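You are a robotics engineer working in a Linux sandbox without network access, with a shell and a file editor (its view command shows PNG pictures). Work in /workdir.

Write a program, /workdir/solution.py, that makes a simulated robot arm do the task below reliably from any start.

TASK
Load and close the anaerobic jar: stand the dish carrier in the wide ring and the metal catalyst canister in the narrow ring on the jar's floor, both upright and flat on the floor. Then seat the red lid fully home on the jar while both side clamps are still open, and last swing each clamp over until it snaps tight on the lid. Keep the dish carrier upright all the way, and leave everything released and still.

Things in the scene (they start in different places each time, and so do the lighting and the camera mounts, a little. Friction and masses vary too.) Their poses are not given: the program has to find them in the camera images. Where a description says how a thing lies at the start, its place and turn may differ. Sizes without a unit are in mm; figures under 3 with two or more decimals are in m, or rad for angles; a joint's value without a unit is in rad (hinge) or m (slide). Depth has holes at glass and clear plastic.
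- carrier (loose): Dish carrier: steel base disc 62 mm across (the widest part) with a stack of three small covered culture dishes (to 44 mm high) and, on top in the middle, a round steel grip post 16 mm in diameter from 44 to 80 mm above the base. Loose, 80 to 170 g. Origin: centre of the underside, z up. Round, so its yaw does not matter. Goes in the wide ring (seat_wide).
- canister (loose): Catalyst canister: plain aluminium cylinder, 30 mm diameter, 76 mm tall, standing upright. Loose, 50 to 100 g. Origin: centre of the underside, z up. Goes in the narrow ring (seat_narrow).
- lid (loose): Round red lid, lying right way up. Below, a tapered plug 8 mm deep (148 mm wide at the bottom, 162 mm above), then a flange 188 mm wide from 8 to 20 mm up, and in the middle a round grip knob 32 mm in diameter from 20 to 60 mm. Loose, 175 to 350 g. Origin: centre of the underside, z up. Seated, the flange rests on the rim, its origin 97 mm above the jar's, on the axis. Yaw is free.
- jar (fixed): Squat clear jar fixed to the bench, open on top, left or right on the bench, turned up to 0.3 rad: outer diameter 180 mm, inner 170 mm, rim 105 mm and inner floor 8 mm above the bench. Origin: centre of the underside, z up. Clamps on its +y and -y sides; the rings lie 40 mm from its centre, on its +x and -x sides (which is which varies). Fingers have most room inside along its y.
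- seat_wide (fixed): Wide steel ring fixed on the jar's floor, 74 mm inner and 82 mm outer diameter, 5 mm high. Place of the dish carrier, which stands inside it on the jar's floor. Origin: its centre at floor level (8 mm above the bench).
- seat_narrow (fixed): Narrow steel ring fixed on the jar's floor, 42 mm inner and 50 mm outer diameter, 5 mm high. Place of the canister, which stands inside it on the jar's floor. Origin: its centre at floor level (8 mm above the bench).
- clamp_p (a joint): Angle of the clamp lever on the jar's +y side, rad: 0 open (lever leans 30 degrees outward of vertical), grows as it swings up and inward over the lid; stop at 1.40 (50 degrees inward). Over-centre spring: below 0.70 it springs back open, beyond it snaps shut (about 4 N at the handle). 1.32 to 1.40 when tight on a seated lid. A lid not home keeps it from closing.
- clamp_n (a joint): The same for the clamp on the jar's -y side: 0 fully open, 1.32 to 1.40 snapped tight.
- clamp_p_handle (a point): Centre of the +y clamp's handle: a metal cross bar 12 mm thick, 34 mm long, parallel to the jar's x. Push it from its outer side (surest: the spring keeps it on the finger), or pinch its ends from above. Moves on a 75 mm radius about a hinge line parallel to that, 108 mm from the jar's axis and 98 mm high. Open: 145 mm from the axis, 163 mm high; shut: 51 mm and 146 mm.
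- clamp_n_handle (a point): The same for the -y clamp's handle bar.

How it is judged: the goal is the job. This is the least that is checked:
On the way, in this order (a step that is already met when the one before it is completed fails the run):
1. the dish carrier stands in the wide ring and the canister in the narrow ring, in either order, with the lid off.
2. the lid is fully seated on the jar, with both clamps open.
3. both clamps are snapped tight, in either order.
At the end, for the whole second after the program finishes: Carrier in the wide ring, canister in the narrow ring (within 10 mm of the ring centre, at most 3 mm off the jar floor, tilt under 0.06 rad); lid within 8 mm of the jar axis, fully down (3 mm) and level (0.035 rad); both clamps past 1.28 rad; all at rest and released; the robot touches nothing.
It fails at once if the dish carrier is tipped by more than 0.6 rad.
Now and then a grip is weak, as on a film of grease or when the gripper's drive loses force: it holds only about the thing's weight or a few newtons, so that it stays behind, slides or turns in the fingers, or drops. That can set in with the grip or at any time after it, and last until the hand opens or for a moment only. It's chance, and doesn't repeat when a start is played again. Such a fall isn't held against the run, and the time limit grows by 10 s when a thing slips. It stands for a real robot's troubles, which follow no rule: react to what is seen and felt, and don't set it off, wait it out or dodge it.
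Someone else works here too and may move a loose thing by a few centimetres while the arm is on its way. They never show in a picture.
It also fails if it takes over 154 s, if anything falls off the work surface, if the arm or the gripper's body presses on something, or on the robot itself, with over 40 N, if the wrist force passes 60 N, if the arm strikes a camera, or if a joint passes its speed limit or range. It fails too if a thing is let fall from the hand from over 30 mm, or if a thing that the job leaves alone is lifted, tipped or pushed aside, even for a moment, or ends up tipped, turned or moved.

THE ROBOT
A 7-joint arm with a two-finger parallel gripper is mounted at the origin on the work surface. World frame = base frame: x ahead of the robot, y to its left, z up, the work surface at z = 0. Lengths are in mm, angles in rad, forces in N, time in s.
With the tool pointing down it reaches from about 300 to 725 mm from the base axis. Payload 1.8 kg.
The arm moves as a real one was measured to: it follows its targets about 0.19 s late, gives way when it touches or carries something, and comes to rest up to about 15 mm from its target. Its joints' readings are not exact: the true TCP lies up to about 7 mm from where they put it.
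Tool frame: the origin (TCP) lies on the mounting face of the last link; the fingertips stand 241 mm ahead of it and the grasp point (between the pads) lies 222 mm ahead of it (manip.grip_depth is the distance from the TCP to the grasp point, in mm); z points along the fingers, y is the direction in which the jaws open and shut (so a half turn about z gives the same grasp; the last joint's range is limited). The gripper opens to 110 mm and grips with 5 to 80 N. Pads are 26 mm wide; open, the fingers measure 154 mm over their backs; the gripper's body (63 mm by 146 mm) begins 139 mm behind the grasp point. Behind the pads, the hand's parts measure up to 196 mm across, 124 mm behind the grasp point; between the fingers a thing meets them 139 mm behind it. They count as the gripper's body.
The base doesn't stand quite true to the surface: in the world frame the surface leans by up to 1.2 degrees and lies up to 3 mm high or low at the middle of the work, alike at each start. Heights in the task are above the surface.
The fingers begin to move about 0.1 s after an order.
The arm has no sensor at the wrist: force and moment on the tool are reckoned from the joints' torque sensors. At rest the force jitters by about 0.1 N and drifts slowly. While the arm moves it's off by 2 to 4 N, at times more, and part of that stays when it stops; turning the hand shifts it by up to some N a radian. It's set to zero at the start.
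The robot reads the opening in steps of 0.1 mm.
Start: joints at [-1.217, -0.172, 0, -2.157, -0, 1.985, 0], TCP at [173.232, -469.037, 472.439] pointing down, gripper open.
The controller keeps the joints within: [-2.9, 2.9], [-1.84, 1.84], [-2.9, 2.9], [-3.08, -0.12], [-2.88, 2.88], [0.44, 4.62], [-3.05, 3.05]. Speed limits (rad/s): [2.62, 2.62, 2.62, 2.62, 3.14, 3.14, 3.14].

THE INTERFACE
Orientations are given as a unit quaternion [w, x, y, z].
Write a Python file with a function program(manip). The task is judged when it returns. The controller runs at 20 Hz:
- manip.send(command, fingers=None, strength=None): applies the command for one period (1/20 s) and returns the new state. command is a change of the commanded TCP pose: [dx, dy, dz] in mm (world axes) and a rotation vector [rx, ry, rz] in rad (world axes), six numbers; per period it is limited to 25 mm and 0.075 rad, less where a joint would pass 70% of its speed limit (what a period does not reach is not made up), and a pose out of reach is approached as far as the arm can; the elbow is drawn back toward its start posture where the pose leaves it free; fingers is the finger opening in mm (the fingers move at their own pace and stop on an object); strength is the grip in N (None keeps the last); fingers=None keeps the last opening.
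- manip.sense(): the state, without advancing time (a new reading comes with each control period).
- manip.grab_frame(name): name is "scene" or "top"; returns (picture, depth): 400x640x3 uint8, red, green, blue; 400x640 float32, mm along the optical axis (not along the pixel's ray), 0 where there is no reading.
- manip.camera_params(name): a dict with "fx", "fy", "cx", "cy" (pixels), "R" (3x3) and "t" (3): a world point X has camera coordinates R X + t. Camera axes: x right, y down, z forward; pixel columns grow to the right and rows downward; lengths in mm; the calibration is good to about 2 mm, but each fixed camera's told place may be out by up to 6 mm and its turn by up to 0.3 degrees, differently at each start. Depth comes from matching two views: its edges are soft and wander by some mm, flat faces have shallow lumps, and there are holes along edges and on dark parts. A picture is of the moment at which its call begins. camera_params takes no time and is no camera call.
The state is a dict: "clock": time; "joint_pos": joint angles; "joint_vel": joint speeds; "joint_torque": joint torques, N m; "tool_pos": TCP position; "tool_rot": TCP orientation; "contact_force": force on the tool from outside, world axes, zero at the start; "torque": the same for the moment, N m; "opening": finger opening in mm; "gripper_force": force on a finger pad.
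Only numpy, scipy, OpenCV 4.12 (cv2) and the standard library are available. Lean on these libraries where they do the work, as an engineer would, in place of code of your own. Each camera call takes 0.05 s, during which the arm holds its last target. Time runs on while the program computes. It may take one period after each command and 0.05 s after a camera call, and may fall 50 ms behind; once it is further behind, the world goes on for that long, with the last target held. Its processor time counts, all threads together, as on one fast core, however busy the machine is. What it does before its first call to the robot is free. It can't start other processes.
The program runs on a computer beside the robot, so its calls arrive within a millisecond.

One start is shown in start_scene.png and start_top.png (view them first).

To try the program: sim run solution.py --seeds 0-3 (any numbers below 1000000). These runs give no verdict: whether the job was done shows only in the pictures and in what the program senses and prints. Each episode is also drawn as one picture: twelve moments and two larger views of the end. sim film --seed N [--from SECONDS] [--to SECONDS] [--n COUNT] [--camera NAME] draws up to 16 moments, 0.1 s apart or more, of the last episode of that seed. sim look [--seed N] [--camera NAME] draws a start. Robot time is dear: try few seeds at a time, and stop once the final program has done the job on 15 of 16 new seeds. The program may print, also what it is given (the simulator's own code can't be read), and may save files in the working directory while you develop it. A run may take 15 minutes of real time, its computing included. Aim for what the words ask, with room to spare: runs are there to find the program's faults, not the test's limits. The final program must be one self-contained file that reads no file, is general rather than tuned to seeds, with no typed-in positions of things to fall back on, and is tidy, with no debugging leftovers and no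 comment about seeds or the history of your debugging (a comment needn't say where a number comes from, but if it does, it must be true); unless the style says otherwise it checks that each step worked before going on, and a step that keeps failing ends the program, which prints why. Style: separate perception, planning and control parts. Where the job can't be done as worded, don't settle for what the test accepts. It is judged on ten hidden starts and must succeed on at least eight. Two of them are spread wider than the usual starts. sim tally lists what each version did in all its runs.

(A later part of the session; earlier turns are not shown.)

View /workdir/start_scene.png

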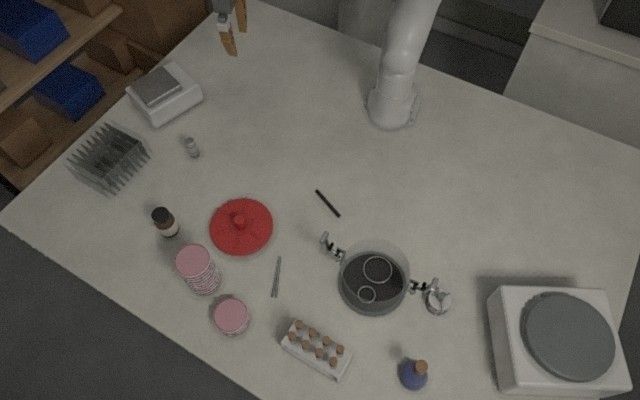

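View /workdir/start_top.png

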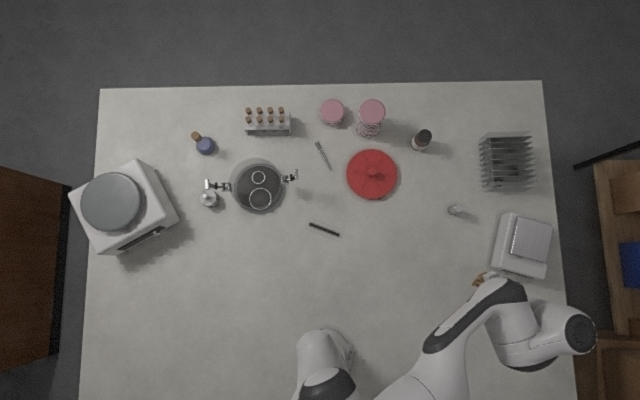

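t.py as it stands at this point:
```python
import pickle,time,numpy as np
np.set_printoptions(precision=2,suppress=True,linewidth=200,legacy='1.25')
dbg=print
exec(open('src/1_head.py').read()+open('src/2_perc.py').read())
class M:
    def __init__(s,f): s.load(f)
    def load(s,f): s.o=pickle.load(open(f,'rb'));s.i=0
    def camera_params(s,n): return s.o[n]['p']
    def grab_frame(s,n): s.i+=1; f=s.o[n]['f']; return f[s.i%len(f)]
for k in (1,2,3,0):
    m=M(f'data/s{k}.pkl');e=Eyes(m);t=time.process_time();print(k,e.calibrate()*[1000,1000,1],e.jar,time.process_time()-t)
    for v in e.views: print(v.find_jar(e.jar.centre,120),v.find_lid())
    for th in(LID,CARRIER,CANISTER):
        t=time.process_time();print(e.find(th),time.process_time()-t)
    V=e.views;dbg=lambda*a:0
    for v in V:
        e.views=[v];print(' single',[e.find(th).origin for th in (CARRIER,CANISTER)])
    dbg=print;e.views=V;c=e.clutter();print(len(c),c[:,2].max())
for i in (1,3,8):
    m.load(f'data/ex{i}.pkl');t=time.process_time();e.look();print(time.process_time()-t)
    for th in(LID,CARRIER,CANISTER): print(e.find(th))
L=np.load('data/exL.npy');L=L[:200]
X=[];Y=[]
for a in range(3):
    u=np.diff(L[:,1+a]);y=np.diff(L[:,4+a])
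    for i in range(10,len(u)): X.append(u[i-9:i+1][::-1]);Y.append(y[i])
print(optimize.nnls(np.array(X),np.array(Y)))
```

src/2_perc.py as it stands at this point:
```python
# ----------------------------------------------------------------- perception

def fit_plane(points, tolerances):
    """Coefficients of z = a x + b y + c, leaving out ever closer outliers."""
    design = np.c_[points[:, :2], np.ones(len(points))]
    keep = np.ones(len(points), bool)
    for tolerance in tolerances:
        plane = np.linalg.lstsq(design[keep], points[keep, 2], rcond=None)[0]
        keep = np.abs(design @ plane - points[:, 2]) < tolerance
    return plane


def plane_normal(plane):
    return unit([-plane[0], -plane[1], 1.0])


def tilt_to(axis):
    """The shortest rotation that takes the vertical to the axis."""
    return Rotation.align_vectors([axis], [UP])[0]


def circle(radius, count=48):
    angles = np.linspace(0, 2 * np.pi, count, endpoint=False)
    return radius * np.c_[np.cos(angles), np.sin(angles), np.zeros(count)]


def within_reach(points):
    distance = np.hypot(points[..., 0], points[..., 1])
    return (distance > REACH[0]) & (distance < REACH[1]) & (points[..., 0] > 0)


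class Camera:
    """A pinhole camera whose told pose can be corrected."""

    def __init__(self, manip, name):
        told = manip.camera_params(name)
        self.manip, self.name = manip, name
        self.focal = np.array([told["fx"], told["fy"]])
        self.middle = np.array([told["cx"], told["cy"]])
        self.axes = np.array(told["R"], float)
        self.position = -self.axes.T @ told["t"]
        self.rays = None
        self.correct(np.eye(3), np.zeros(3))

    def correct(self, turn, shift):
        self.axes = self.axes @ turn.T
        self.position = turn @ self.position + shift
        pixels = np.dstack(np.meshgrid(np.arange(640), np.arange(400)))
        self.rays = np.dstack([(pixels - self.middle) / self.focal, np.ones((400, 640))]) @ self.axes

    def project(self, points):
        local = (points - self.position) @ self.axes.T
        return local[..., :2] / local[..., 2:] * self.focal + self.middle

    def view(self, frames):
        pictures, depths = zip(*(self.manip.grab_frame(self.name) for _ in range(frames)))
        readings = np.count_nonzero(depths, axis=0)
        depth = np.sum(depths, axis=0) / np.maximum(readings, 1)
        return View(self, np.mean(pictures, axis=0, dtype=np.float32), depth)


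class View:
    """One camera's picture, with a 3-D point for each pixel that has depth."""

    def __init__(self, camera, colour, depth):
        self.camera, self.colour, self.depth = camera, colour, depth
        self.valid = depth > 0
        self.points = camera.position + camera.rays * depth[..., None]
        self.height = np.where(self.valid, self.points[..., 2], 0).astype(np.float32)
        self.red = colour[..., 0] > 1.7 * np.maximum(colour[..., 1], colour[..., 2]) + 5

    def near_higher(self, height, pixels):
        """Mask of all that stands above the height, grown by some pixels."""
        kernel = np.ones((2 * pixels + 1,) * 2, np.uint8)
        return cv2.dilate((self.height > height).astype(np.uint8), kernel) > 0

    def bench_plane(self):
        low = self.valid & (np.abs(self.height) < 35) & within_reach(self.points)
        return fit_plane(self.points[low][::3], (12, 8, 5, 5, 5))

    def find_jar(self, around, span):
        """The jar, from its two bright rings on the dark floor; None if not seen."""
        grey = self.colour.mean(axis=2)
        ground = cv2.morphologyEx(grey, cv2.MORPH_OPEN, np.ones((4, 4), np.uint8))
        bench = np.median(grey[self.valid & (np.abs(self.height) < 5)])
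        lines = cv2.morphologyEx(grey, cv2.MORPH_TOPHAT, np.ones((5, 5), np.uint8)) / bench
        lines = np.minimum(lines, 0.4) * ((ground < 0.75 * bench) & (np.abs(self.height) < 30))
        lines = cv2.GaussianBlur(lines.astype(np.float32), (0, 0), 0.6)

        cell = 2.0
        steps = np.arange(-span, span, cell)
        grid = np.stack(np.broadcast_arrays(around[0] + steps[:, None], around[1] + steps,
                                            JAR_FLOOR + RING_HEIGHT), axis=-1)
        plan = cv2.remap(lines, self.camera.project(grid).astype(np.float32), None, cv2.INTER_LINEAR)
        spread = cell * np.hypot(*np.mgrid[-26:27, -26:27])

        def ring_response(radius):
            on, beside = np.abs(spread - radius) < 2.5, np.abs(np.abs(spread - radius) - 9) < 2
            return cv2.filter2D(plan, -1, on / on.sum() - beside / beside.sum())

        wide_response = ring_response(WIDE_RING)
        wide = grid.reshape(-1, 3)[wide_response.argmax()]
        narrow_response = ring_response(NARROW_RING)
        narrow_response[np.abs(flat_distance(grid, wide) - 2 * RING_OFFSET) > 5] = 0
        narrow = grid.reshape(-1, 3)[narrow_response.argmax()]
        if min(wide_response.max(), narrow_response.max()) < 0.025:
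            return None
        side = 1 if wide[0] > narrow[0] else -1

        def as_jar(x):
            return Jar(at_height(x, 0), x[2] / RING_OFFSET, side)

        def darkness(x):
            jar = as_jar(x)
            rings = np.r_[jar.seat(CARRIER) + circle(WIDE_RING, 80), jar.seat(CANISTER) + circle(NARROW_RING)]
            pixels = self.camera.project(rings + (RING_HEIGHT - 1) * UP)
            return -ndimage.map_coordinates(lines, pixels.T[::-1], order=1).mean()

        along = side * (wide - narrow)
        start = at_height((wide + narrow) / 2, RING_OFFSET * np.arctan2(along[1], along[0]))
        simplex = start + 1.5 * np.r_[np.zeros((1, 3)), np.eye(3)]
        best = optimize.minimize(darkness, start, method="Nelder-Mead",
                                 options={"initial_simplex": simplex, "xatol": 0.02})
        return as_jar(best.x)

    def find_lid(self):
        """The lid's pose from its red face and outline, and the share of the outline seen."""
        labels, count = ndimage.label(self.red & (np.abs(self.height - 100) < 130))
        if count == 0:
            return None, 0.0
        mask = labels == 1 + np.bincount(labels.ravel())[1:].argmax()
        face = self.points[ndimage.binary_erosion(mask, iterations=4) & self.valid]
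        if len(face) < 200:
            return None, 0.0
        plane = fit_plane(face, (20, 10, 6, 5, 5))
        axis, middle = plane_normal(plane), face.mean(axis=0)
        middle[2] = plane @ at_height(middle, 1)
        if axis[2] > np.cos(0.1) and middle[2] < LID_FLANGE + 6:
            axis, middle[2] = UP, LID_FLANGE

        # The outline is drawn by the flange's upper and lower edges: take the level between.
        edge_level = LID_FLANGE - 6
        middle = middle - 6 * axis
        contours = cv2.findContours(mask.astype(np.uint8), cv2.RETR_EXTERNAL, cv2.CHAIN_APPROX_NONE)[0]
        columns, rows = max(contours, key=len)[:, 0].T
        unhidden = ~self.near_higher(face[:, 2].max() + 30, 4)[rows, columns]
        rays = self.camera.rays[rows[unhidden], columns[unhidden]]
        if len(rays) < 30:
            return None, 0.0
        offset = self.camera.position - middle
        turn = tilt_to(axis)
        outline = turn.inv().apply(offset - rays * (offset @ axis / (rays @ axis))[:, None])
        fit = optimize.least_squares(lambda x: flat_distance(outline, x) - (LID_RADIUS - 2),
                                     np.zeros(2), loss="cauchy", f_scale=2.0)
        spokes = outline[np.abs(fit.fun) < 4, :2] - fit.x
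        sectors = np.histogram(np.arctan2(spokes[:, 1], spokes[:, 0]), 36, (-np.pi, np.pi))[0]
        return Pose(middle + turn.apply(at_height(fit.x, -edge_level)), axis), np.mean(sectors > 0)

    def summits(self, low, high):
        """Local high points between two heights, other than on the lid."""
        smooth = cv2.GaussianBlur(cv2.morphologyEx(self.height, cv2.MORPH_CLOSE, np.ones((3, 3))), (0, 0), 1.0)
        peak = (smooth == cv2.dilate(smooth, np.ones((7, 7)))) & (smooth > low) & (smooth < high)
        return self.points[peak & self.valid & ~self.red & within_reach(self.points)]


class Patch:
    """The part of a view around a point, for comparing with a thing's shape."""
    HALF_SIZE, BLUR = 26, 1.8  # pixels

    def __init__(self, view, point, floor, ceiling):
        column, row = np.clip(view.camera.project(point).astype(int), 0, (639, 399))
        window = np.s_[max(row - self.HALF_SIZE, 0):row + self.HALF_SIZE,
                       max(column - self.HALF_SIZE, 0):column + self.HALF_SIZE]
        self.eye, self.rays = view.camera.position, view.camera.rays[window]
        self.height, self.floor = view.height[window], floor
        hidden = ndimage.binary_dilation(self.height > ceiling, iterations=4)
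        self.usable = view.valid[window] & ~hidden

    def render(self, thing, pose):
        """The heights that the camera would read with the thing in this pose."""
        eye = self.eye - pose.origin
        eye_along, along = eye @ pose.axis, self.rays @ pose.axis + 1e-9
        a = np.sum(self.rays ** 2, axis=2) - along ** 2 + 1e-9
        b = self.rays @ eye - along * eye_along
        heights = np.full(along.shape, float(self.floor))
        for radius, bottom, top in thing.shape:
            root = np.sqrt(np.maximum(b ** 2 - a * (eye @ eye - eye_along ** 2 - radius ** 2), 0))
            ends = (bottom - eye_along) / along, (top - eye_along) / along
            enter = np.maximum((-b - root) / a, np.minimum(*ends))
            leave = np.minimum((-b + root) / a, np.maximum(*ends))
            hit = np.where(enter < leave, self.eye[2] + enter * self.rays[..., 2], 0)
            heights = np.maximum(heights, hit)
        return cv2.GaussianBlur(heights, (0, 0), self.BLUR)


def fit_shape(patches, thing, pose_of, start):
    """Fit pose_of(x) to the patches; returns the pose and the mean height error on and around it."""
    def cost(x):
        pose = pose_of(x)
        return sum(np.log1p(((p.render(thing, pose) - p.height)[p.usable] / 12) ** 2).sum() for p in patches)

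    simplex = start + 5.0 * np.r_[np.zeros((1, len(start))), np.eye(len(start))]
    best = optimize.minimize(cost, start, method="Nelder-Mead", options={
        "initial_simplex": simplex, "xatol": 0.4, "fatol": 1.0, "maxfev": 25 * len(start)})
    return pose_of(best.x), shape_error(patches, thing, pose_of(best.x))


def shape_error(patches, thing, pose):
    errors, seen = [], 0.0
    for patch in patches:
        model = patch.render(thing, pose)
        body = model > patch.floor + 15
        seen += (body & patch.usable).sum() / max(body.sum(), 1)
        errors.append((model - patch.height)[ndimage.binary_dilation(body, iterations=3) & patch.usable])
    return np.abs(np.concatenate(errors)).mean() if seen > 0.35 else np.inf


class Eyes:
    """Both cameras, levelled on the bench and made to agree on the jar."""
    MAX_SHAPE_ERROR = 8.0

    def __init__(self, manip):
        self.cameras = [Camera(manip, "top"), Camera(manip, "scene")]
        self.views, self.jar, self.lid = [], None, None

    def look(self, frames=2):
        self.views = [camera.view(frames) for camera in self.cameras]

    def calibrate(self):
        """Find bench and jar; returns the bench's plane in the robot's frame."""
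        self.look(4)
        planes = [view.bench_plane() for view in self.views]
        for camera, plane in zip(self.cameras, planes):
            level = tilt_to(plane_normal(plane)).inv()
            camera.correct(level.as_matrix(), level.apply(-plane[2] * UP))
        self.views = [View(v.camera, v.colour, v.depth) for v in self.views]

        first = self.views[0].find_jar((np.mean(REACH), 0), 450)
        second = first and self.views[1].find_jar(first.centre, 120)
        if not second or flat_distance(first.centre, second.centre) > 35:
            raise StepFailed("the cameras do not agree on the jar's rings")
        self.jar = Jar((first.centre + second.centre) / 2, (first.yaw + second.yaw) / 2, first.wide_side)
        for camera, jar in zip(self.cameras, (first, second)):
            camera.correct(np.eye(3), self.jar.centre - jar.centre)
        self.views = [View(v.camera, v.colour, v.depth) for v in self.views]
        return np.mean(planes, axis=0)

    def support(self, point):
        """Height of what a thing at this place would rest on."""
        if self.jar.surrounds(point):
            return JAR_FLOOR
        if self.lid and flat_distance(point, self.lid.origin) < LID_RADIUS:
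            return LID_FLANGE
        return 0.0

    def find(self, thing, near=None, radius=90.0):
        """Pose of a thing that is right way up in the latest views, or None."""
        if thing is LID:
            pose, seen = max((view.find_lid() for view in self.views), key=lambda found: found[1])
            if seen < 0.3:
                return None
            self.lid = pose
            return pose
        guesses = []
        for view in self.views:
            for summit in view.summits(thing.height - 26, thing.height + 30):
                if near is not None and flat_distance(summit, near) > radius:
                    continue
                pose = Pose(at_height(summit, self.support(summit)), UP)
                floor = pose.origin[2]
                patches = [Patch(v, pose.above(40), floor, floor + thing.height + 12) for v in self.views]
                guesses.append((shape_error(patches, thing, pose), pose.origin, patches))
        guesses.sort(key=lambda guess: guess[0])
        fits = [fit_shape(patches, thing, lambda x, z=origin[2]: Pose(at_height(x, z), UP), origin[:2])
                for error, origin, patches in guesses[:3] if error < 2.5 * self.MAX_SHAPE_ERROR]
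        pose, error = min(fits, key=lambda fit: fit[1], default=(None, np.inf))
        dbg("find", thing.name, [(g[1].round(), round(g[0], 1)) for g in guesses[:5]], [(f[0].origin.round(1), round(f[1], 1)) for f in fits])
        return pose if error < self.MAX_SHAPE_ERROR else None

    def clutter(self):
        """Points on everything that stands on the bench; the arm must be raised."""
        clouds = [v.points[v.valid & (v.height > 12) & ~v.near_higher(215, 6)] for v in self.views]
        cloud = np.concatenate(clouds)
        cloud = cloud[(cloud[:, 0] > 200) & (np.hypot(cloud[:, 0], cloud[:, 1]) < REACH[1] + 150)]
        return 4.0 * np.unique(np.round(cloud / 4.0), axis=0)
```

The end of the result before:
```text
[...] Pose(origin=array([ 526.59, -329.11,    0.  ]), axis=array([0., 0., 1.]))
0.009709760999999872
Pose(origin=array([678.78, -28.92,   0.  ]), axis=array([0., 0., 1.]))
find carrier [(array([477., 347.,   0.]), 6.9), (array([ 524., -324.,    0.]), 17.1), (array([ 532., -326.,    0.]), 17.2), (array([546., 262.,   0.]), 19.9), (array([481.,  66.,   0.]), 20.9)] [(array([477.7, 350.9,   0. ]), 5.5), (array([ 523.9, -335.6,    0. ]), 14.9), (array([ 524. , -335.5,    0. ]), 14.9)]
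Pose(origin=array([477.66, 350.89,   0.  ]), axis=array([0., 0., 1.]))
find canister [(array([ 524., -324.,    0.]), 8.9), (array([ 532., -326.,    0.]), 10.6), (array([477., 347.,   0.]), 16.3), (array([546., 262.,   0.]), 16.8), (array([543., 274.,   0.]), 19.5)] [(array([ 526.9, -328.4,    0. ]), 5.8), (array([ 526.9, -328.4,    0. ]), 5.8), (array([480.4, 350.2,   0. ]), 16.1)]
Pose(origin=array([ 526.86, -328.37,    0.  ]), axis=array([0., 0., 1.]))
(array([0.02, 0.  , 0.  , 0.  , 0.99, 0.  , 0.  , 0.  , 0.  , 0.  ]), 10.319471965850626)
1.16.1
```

```bash
cd /workdir; cat > t2.py <<'E'
src=open('t.py').read().split('for k in')[0]
exec(src); dbg=lambda*a:0
D=[]
for k in range(4):
    m=M(f'data/s{k}.pkl');e=Eyes(m);e.calibrate()
    for th in (CARRIER,CANISTER):
        p=e.find(th);D.append((th,p,[Patch(v,p.above(40),0,130) for v in e.views]))
    for v in e.views:
        c=v.colour;r=(c[...,0]-c[...,1])/(c[...,0]+c[...,1]+1);print(np.percentile(r[v.red&(abs(v.height-20)<10)],[5,50,95]),np.median(r[v.valid&(abs(v.height)<5)]))
for blur in(1.4,1.8,2.2,2.6):
  for fat in(0,2,3,4,6):
    Patch.BLUR=blur;E=[];G=[]
    for th,p,ps in D:
        t=Thing('x',tuple((r+fat,a,b) for r,a,b in th.shape),0,0,0,0,0)
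        f=[fit_shape([q],t,lambda x:Pose(at_height(x,0),UP),p.origin[:2]) for q in ps]
        E.append([a[1] for a in f]);G.append(flat_distance(f[0][0].origin,f[1][0].origin))
    print(blur,fat,np.mean(E[::2],0),np.mean(E[1::2],0),np.array(G))
f=pickle.load(open('data/ex1.pkl','rb'))['scene']['f'][0];c=f[0][100:170,150:240].astype(float).reshape(-1,3)
r=(c[:,0]-c[:,1])/(c[:,0]+c[:,1]+1);i=np.argsort(-r);print(c[i[:300:30]],r[i[:300:30]])
E
OMP_NUM_THREADS=1 python3 t2.py
```

```text
[0.33 0.43 0.46] 0.008174387
[0.28 0.3  0.32] 0.0042698546
[0.34 0.42 0.45] 0.0036258157
[0.3  0.36 0.42] 0.00955414
[0.34 0.42 0.45] 0.007125891
[0.32 0.37 0.41] 0.012237762
[0.29 0.34 0.38] 0.0063091484
[0.32 0.37 0.41] 0.0114068445
1.4 0 [3.52 4.6 ] [4.72 4.13] [ 6.54  6.52  4.09  6.73  3.02 10.78  0.41  2.33]
1.4 2 [5.95 6.95] [4.83 7.91] [7.71 9.2  4.76 5.55 4.67 9.35 2.05 3.65]
1.4 3 [7.4  8.31] [ 6.34 10.02] [4.76 7.34 3.48 7.71 3.82 9.78 0.81 1.2 ]
1.4 4 [8.77 9.63] [ 7.96 12.05] [ 4.93  9.64  3.97  8.03  3.68 11.77  3.99  4.46]
1.4 6 [11.62 12.45] [11.86 16.12] [ 7.54 17.13  1.7  11.87  8.44 12.32  6.49  8.21]
1.8 0 [3.55 4.17] [4.32 3.56] [ 5.83  6.76  4.09  7.75  3.12 10.84  1.07  1.98]
1.8 2 [5.79 6.62] [4.45 7.43] [8.03 6.06 3.79 5.62 5.34 9.52 1.05 5.12]
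1.8 3 [7.18 7.97] [5.79 9.51] [4.91 6.4  2.84 8.06 4.83 9.92 1.19 0.75]
1.8 4 [8.54 9.36] [ 7.44 11.65] [ 4.82  8.57  4.18  9.02  3.76 11.48  4.52  7.39]
1.8 6 [11.36 12.13] [11.22 15.51] [ 7.56 10.53  3.46 11.14  2.37 10.55  4.52 10.2 ]
2.2 0 [4.05 4.22] [5.21 3.83] [ 5.71  6.06  4.03  8.46  2.86 11.01  0.98  2.79]
2.2 2 [5.83 6.46] [5.04 7.1 ] [7.76 6.43 5.68 5.93 4.55 9.6  1.   5.2 ]
2.2 3 [7.06 7.82] [5.89 9.09] [ 7.75  5.67  4.97  7.46  4.63 11.78  1.19  1.67]
2.2 4 [8.33 9.11] [ 7.24 11.14] [ 8.01  6.14  5.94 10.44  3.52 12.27  3.43  6.66]
2.2 6 [11.08 11.92] [10.57 14.9 ] [ 7.56  5.62  1.75 10.24  6.    9.92  4.56  8.  ]
2.6 0 [4.84 4.56] [6.57 4.86] [ 3.63  6.7   2.88  7.41  1.3  11.23  0.96  2.79]
2.6 2 [6.03 6.47] [6.3  7.13] [7.43 5.71 5.87 6.24 5.41 9.5  1.52 5.21]
2.6 3 [7.08 7.66] [6.76 8.84] [ 7.11  6.19  3.37  7.5   4.72 10.16  0.91  1.42]
2.6 4 [8.25 8.92] [ 7.71 10.53] [ 8.85  6.22  5.3   7.81  4.31 12.87  2.41  3.6 ]
2.6 6 [10.74 11.58] [10.17 14.25] [ 7.62  6.57  0.37 10.49  6.02 10.03  5.72 11.29]
[[ 92.  74.  55.]
 [ 99.  81.  61.]
 [ 86.  71.  55.]
 [108.  90.  69.]
 [ 62.  52.  39.]
 [ 65.  55.  44.]
 [101.  86.  69.]
 [ 92.  79.  62.]
 [ 52.  45.  37.]
 [ 70.  61.  52.]] [0.11 0.1  0.09 0.09 0.09 0.08 0.08 0.08 0.07 0.07]
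```

```bash
cd /workdir; python3 - <<'E'
s=open('src/2_perc.py').read()
s=s.replace("1.7 * np.maximum(colour[..., 1], colour[..., 2]) + 5","1.45 * np.maximum(colour[..., 1], colour[..., 2]) + 3")
s=s.replace("""lambda x: flat_distance(outline, x) - (LID_RADIUS - 2),
                                     np.zeros(2), loss="cauchy", f_scale=2.0)""","""lambda x: flat_distance(outline, x) - (LID_RADIUS - 1),
                                     np.zeros(2), loss="cauchy", f_scale=3.0)""")
a=s.index("    def summits");b=s.index("class Patch")
s=s[:a]+'''    def summits(self, low, high):
        """Local high points between two heights, other than on the lid."""
        height = cv2.morphologyEx(self.height * ~self.near_higher(high, 2), cv2.MORPH_CLOSE, np.ones((3, 3)))
        smooth = cv2.GaussianBlur(height, (0, 0), 1.0) * self.valid
        peak = (smooth == cv2.dilate(smooth, np.ones((7, 7)))) & (smooth > low)
        return self.points[peak & ~self.red & within_reach(self.points)]

    def edge_strength(self, thing, origins):
        """For each place of the upright thing, how well its widest part's edges show in the picture."""
        radius, bottom, top = thing.shape[0]
        toward = unit(at_height(self.camera.position - origins.mean(axis=0), 0))
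        rim = circle(1.0, 32)
        foot = rim[rim @ toward > 0]
        sides = np.repeat([np.cross(UP, toward), np.cross(toward, UP)], 6, axis=0)
        normals = np.r_[rim, foot, sides]
        heights = np.r_[np.full(len(rim), top), np.full(len(foot), bottom), np.tile(np.linspace(bottom, top, 6), 2)]
        grey = np.log(self.colour.mean(axis=2) + 10)

        def sample(image, distance):
            pixels = self.camera.project(origins[:, None] + distance * normals + heights[:, None] * UP)
            return ndimage.map_coordinates(image, [pixels[..., 1], pixels[..., 0]], order=1)

        contrast = np.abs(sample(grey, radius + 2) - sample(grey, radius - 2))
        hidden = sample(self.near_higher(OCCLUDER_HEIGHT, 2).astype(np.float32), radius).any(axis=0)
        return (np.tanh(contrast / 0.08) * ~hidden).mean(axis=1)


'''+s[b:]
s=s.replace("def fit_plane","OCCLUDER_HEIGHT = 125.0  # what stands higher is taken to hide things, not to be one of them\n\n\ndef fit_plane")
s=s.replace("point, floor, ceiling):","point, floor):").replace("self.height > ceiling","self.height > OCCLUDER_HEIGHT")
a=s.index("        guesses = []");b=s.index("    def clutter")
s=s[:a]+'''        guesses = []
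        for summit in np.concatenate([view.summits(48, OCCLUDER_HEIGHT) for view in self.views]):
            if near is None or flat_distance(summit, near) < radius:
                pose = Pose(at_height(summit, self.support(summit)), UP)
                patches = [Patch(view, pose.above(40), pose.origin[2]) for view in self.views]
                guesses.append((shape_error(patches, thing, pose), pose.origin, patches))
        guesses.sort(key=lambda guess: guess[0])
        fits = [fit_shape(patches, thing, lambda x, z=origin[2]: Pose(at_height(x, z), UP), origin[:2])
                for error, origin, patches in guesses[:4] if error < 2.5 * self.MAX_SHAPE_ERROR]
        pose, error = min(fits, key=lambda fit: fit[1], default=(None, np.inf))
        dbg("find", thing.name, [(f[0].origin.round(1), round(f[1], 1)) for f in fits])
        if error > self.MAX_SHAPE_ERROR:
            return None

        # Depth edges wander by some mm; the picture's edges do not.
        shifts = np.mgrid[-7:7.5:0.7, -7:7.5:0.7, :1].reshape(3, -1).T
        score = sum(view.edge_strength(thing, pose.origin + shifts) for view in self.views)
        score -= 0.0015 * np.sum(shifts ** 2, axis=1)
        return Pose(pose.origin + shifts[score.argmax()], UP)

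'''+s[b:]
s=s.replace("seen > 0.35","seen > 0.5").replace("MAX_SHAPE_ERROR = 8.0","MAX_SHAPE_ERROR = 9.0")
open('src/2_perc.py','w').write(s)
s=open('t.py').read().split("L=np.load")[0].replace("    for v in e.views: print(v.find_jar(e.jar.centre,120),v.find_lid())","    for v in e.views: print(v.find_lid())")
open('t.py','w').write(s)
E
OMP_NUM_THREADS=1 python3 t.py | sed 's/array//g; s/, axis=(\[0., 0., 1.\])//'
```

```text
1 [ 12.04  12.8  -13.43] Jar(centre=([590.39, -62.7 ,   0.  ]), yaw=0.268914215336453, wide_side=-1) 0.13005191100000002
(Pose(origin=([512.11, 254.54,   0.  ])), 1.0)
(Pose(origin=([511.73, 255.95,   0.  ])), 1.0)
Pose(origin=([512.11, 254.54,   0.  ])) 0.01119617500000003
find carrier [(([ 482.9, -298.1,    0. ]), 3.8), (([ 483. , -297.4,    0. ]), 3.9), (([467.2, 390.2,   0. ]), 14.8), (([466.2, 390.2,   0. ]), 15.0)]
Pose(origin=([ 482.87, -296.67,    0.  ])) 0.08898794299999996
find canister [(([468.6, 390.3,   0. ]), 5.4), (([ 487.2, -291.5,    0. ]), 13.8), (([ 486.2, -291.4,    0. ]), 14.0), (([468.5, 390.5,   0. ]), 5.3)]
Pose(origin=([468.5 , 389.13,   0.  ])) 0.07046922099999997
 single [([ 481.17, -294.16,    0.  ]), ([468.99, 386.52,   0.  ])]
 single [([ 483.01, -297.09,    0.  ]), ([470.06, 390.43,   0.  ])]
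27760 168.0
2 [ 14.13  11.53 -10.95] Jar(centre=([556.61, 192.17,   0.  ]), yaw=-0.24341521119878978, wide_side=-1) 0.13424671499999996
(Pose(origin=([598.95, -51.  ,   0.  ])), 0.9722222222222222)
(Pose(origin=([600.28, -52.08,   0.  ])), 1.0)
Pose(origin=([600.28, -52.08,   0.  ])) 0.010278142999999962
find carrier [(([ 506.9, -406.7,    0. ]), 4.6), (([ 506.6, -406.9,    0. ]), 4.6), (([577.7, 433. ,   0. ]), 15.6), (([574.8, 432.4,   0. ]), 15.6)]
Pose(origin=([ 507.56, -407.43,    0.  ])) 0.09447061900000009
find canister [(([576.4, 432.4,   0. ]), 7.3), (([ 509.3, -402.2,    0. ]), 12.1), (([577.7, 432.4,   0. ]), 7.4), (([ 509.3, -402.3,    0. ]), 12.1)]
Pose(origin=([576.39, 431.74,   0.  ])) 0.07322925399999991
 single [([ 507.73, -407.33,    0.  ]), ([575.09, 428.03,   0.  ])]
 single [([ 507.8 , -408.34,    0.  ]), ([577.51, 432.3 ,   0.  ])]
27581 168.0
3 [12.76  6.44 -6.12] Jar(centre=([529.3 , -92.81,   0.  ]), yaw=0.05348769551286005, wide_side=1) 0.12112421799999984
(Pose(origin=([605.1 , 150.14,   0.  ])), 0.9444444444444444)
(Pose(origin=([605.82, 152.85,   0.  ])), 1.0)
Pose(origin=([605.82, 152.85,   0.  ])) 0.010538954000000045
find carrier [(([508. , 360.5,   0. ]), 3.6), (([507.8, 360.2,   0. ]), 3.6), (([ 534.5, -369.5,    0. ]), 14.6), (([ 535.4, -369.2,    0. ]), 14.6)]
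Pose(origin=([508.04, 358.41,   0.  ])) 0.09155589600000003
find canister [(([ 538.8, -365.6,    0. ]), 4.5), (([ 538.8, -365.5,    0. ]), 4.5), (([509.3, 359.9,   0. ]), 14.6), (([509.3, 361.2,   0. ]), 14.4)]
Pose(origin=([ 538.1 , -367.03,    0.  ])) 0.08579939900000011
 single [([507.63, 357.08,   0.  ]), ([ 537.85, -366.91,    0.  ])]
 single [([511.52, 358.01,   0.  ]), ([ 536.8 , -368.94,    0.  ])]
28073 168.0
0 [10.02 11.59 -1.34] Jar(centre=([510.95, 171.79,   0.  ]), yaw=-0.29496361792628356, wide_side=1) 0.10398881100000001
(Pose(origin=([680.47, -29.52,   0.  ])), 1.0)
(Pose(origin=([681.01, -29.89,   0.  ])), 1.0)
Pose(origin=([680.47, -29.52,   0.  ])) 0.01057515100000006
find carrier [(([478.2, 350.3,   0. ]), 5.0), (([478.8, 350.2,   0. ]), 5.1), (([ 523.9, -335.6,    0. ]), 15.0), (([ 523.4, -335.5,    0. ]), 14.9)]
Pose(origin=([479.57, 349.6 ,   0.  ])) 0.09448552900000018
find canister [(([ 526. , -328.1,    0. ]), 4.6), (([ 526.1, -328.2,    0. ]), 4.6), (([481.1, 350.8,   0. ]), 14.6), (([480.9, 351.2,   0. ]), 14.6)]
Pose(origin=([ 523.21, -325.35,    0.  ])) 0.07728413899999986
 single [([478.45, 347.19,   0.  ]), ([ 522.68, -324.59,    0.  ])]
 single [([480.  , 351.38,   0.  ]), ([ 523.72, -326.88,    0.  ])]
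27803 168.0
0.009598240999999952
Pose(origin=([680.44, -29.54,   0.  ]))
find carrier [(([478.8, 349.9,   0. ]), 5.6), (([478.8, 349.9,   0. ]), 5.6), (([ 509.2, -343. ,    0. ]), 12.2), (([477.7,  72.5,   0. ]), 20.4)]
Pose(origin=([479.45, 349.19,   0.  ]))
find canister [(([ 524.5, -332.6,    0. ]), 4.2), (([482.1, 350.8,   0. ]), 14.7), (([482. , 350.8,   0. ]), 14.7), (([ 783.5, -139.2,    0. ]), 19.7)]
Pose(origin=([ 522.44, -327.74,    0.  ]))
0.010028571999999958
Pose(origin=([680.39, -28.81,   0.  ]))
find carrier [(([479.7, 353.5,   0. ]), 4.9), (([ 525.7, -334.6,    0. ]), 14.9), (([ 524.6, -333.9,    0. ]), 15.0), (([477.8,  71.6,   0. ]), 20.5)]
Pose(origin=([479.72, 352.79,   0.  ]))
find canister [(([ 526.6, -329.1,    0. ]), 7.0), (([ 526.8, -328.8,    0. ]), 7.1), (([481.5, 354.1,   0. ]), 14.1), (([ 781.3, -138.6,    0. ]), 19.3)]
Pose(origin=([ 525.19, -325.61,    0.  ]))
0.010551231999999633
Pose(origin=([680.26, -28.41,   0.  ]))
find carrier [(([478.3, 350.3,   0. ]), 5.6), (([477.2, 351.1,   0. ]), 5.5), (([ 523.9, -335.6,    0. ]), 14.9), (([ 524. , -335.5,    0. ]), 14.9)]
Pose(origin=([479.26, 349.66,   0.  ]))
find canister [(([ 526.9, -328.4,    0. ]), 5.8), (([ 526.9, -328.4,    0. ]), 5.8), (([480.4, 350.2,   0. ]), 16.1), (([480.1, 349.6,   0. ]), 16.0)]
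Pose(origin=([ 524.06, -324.87,    0.  ]))
```

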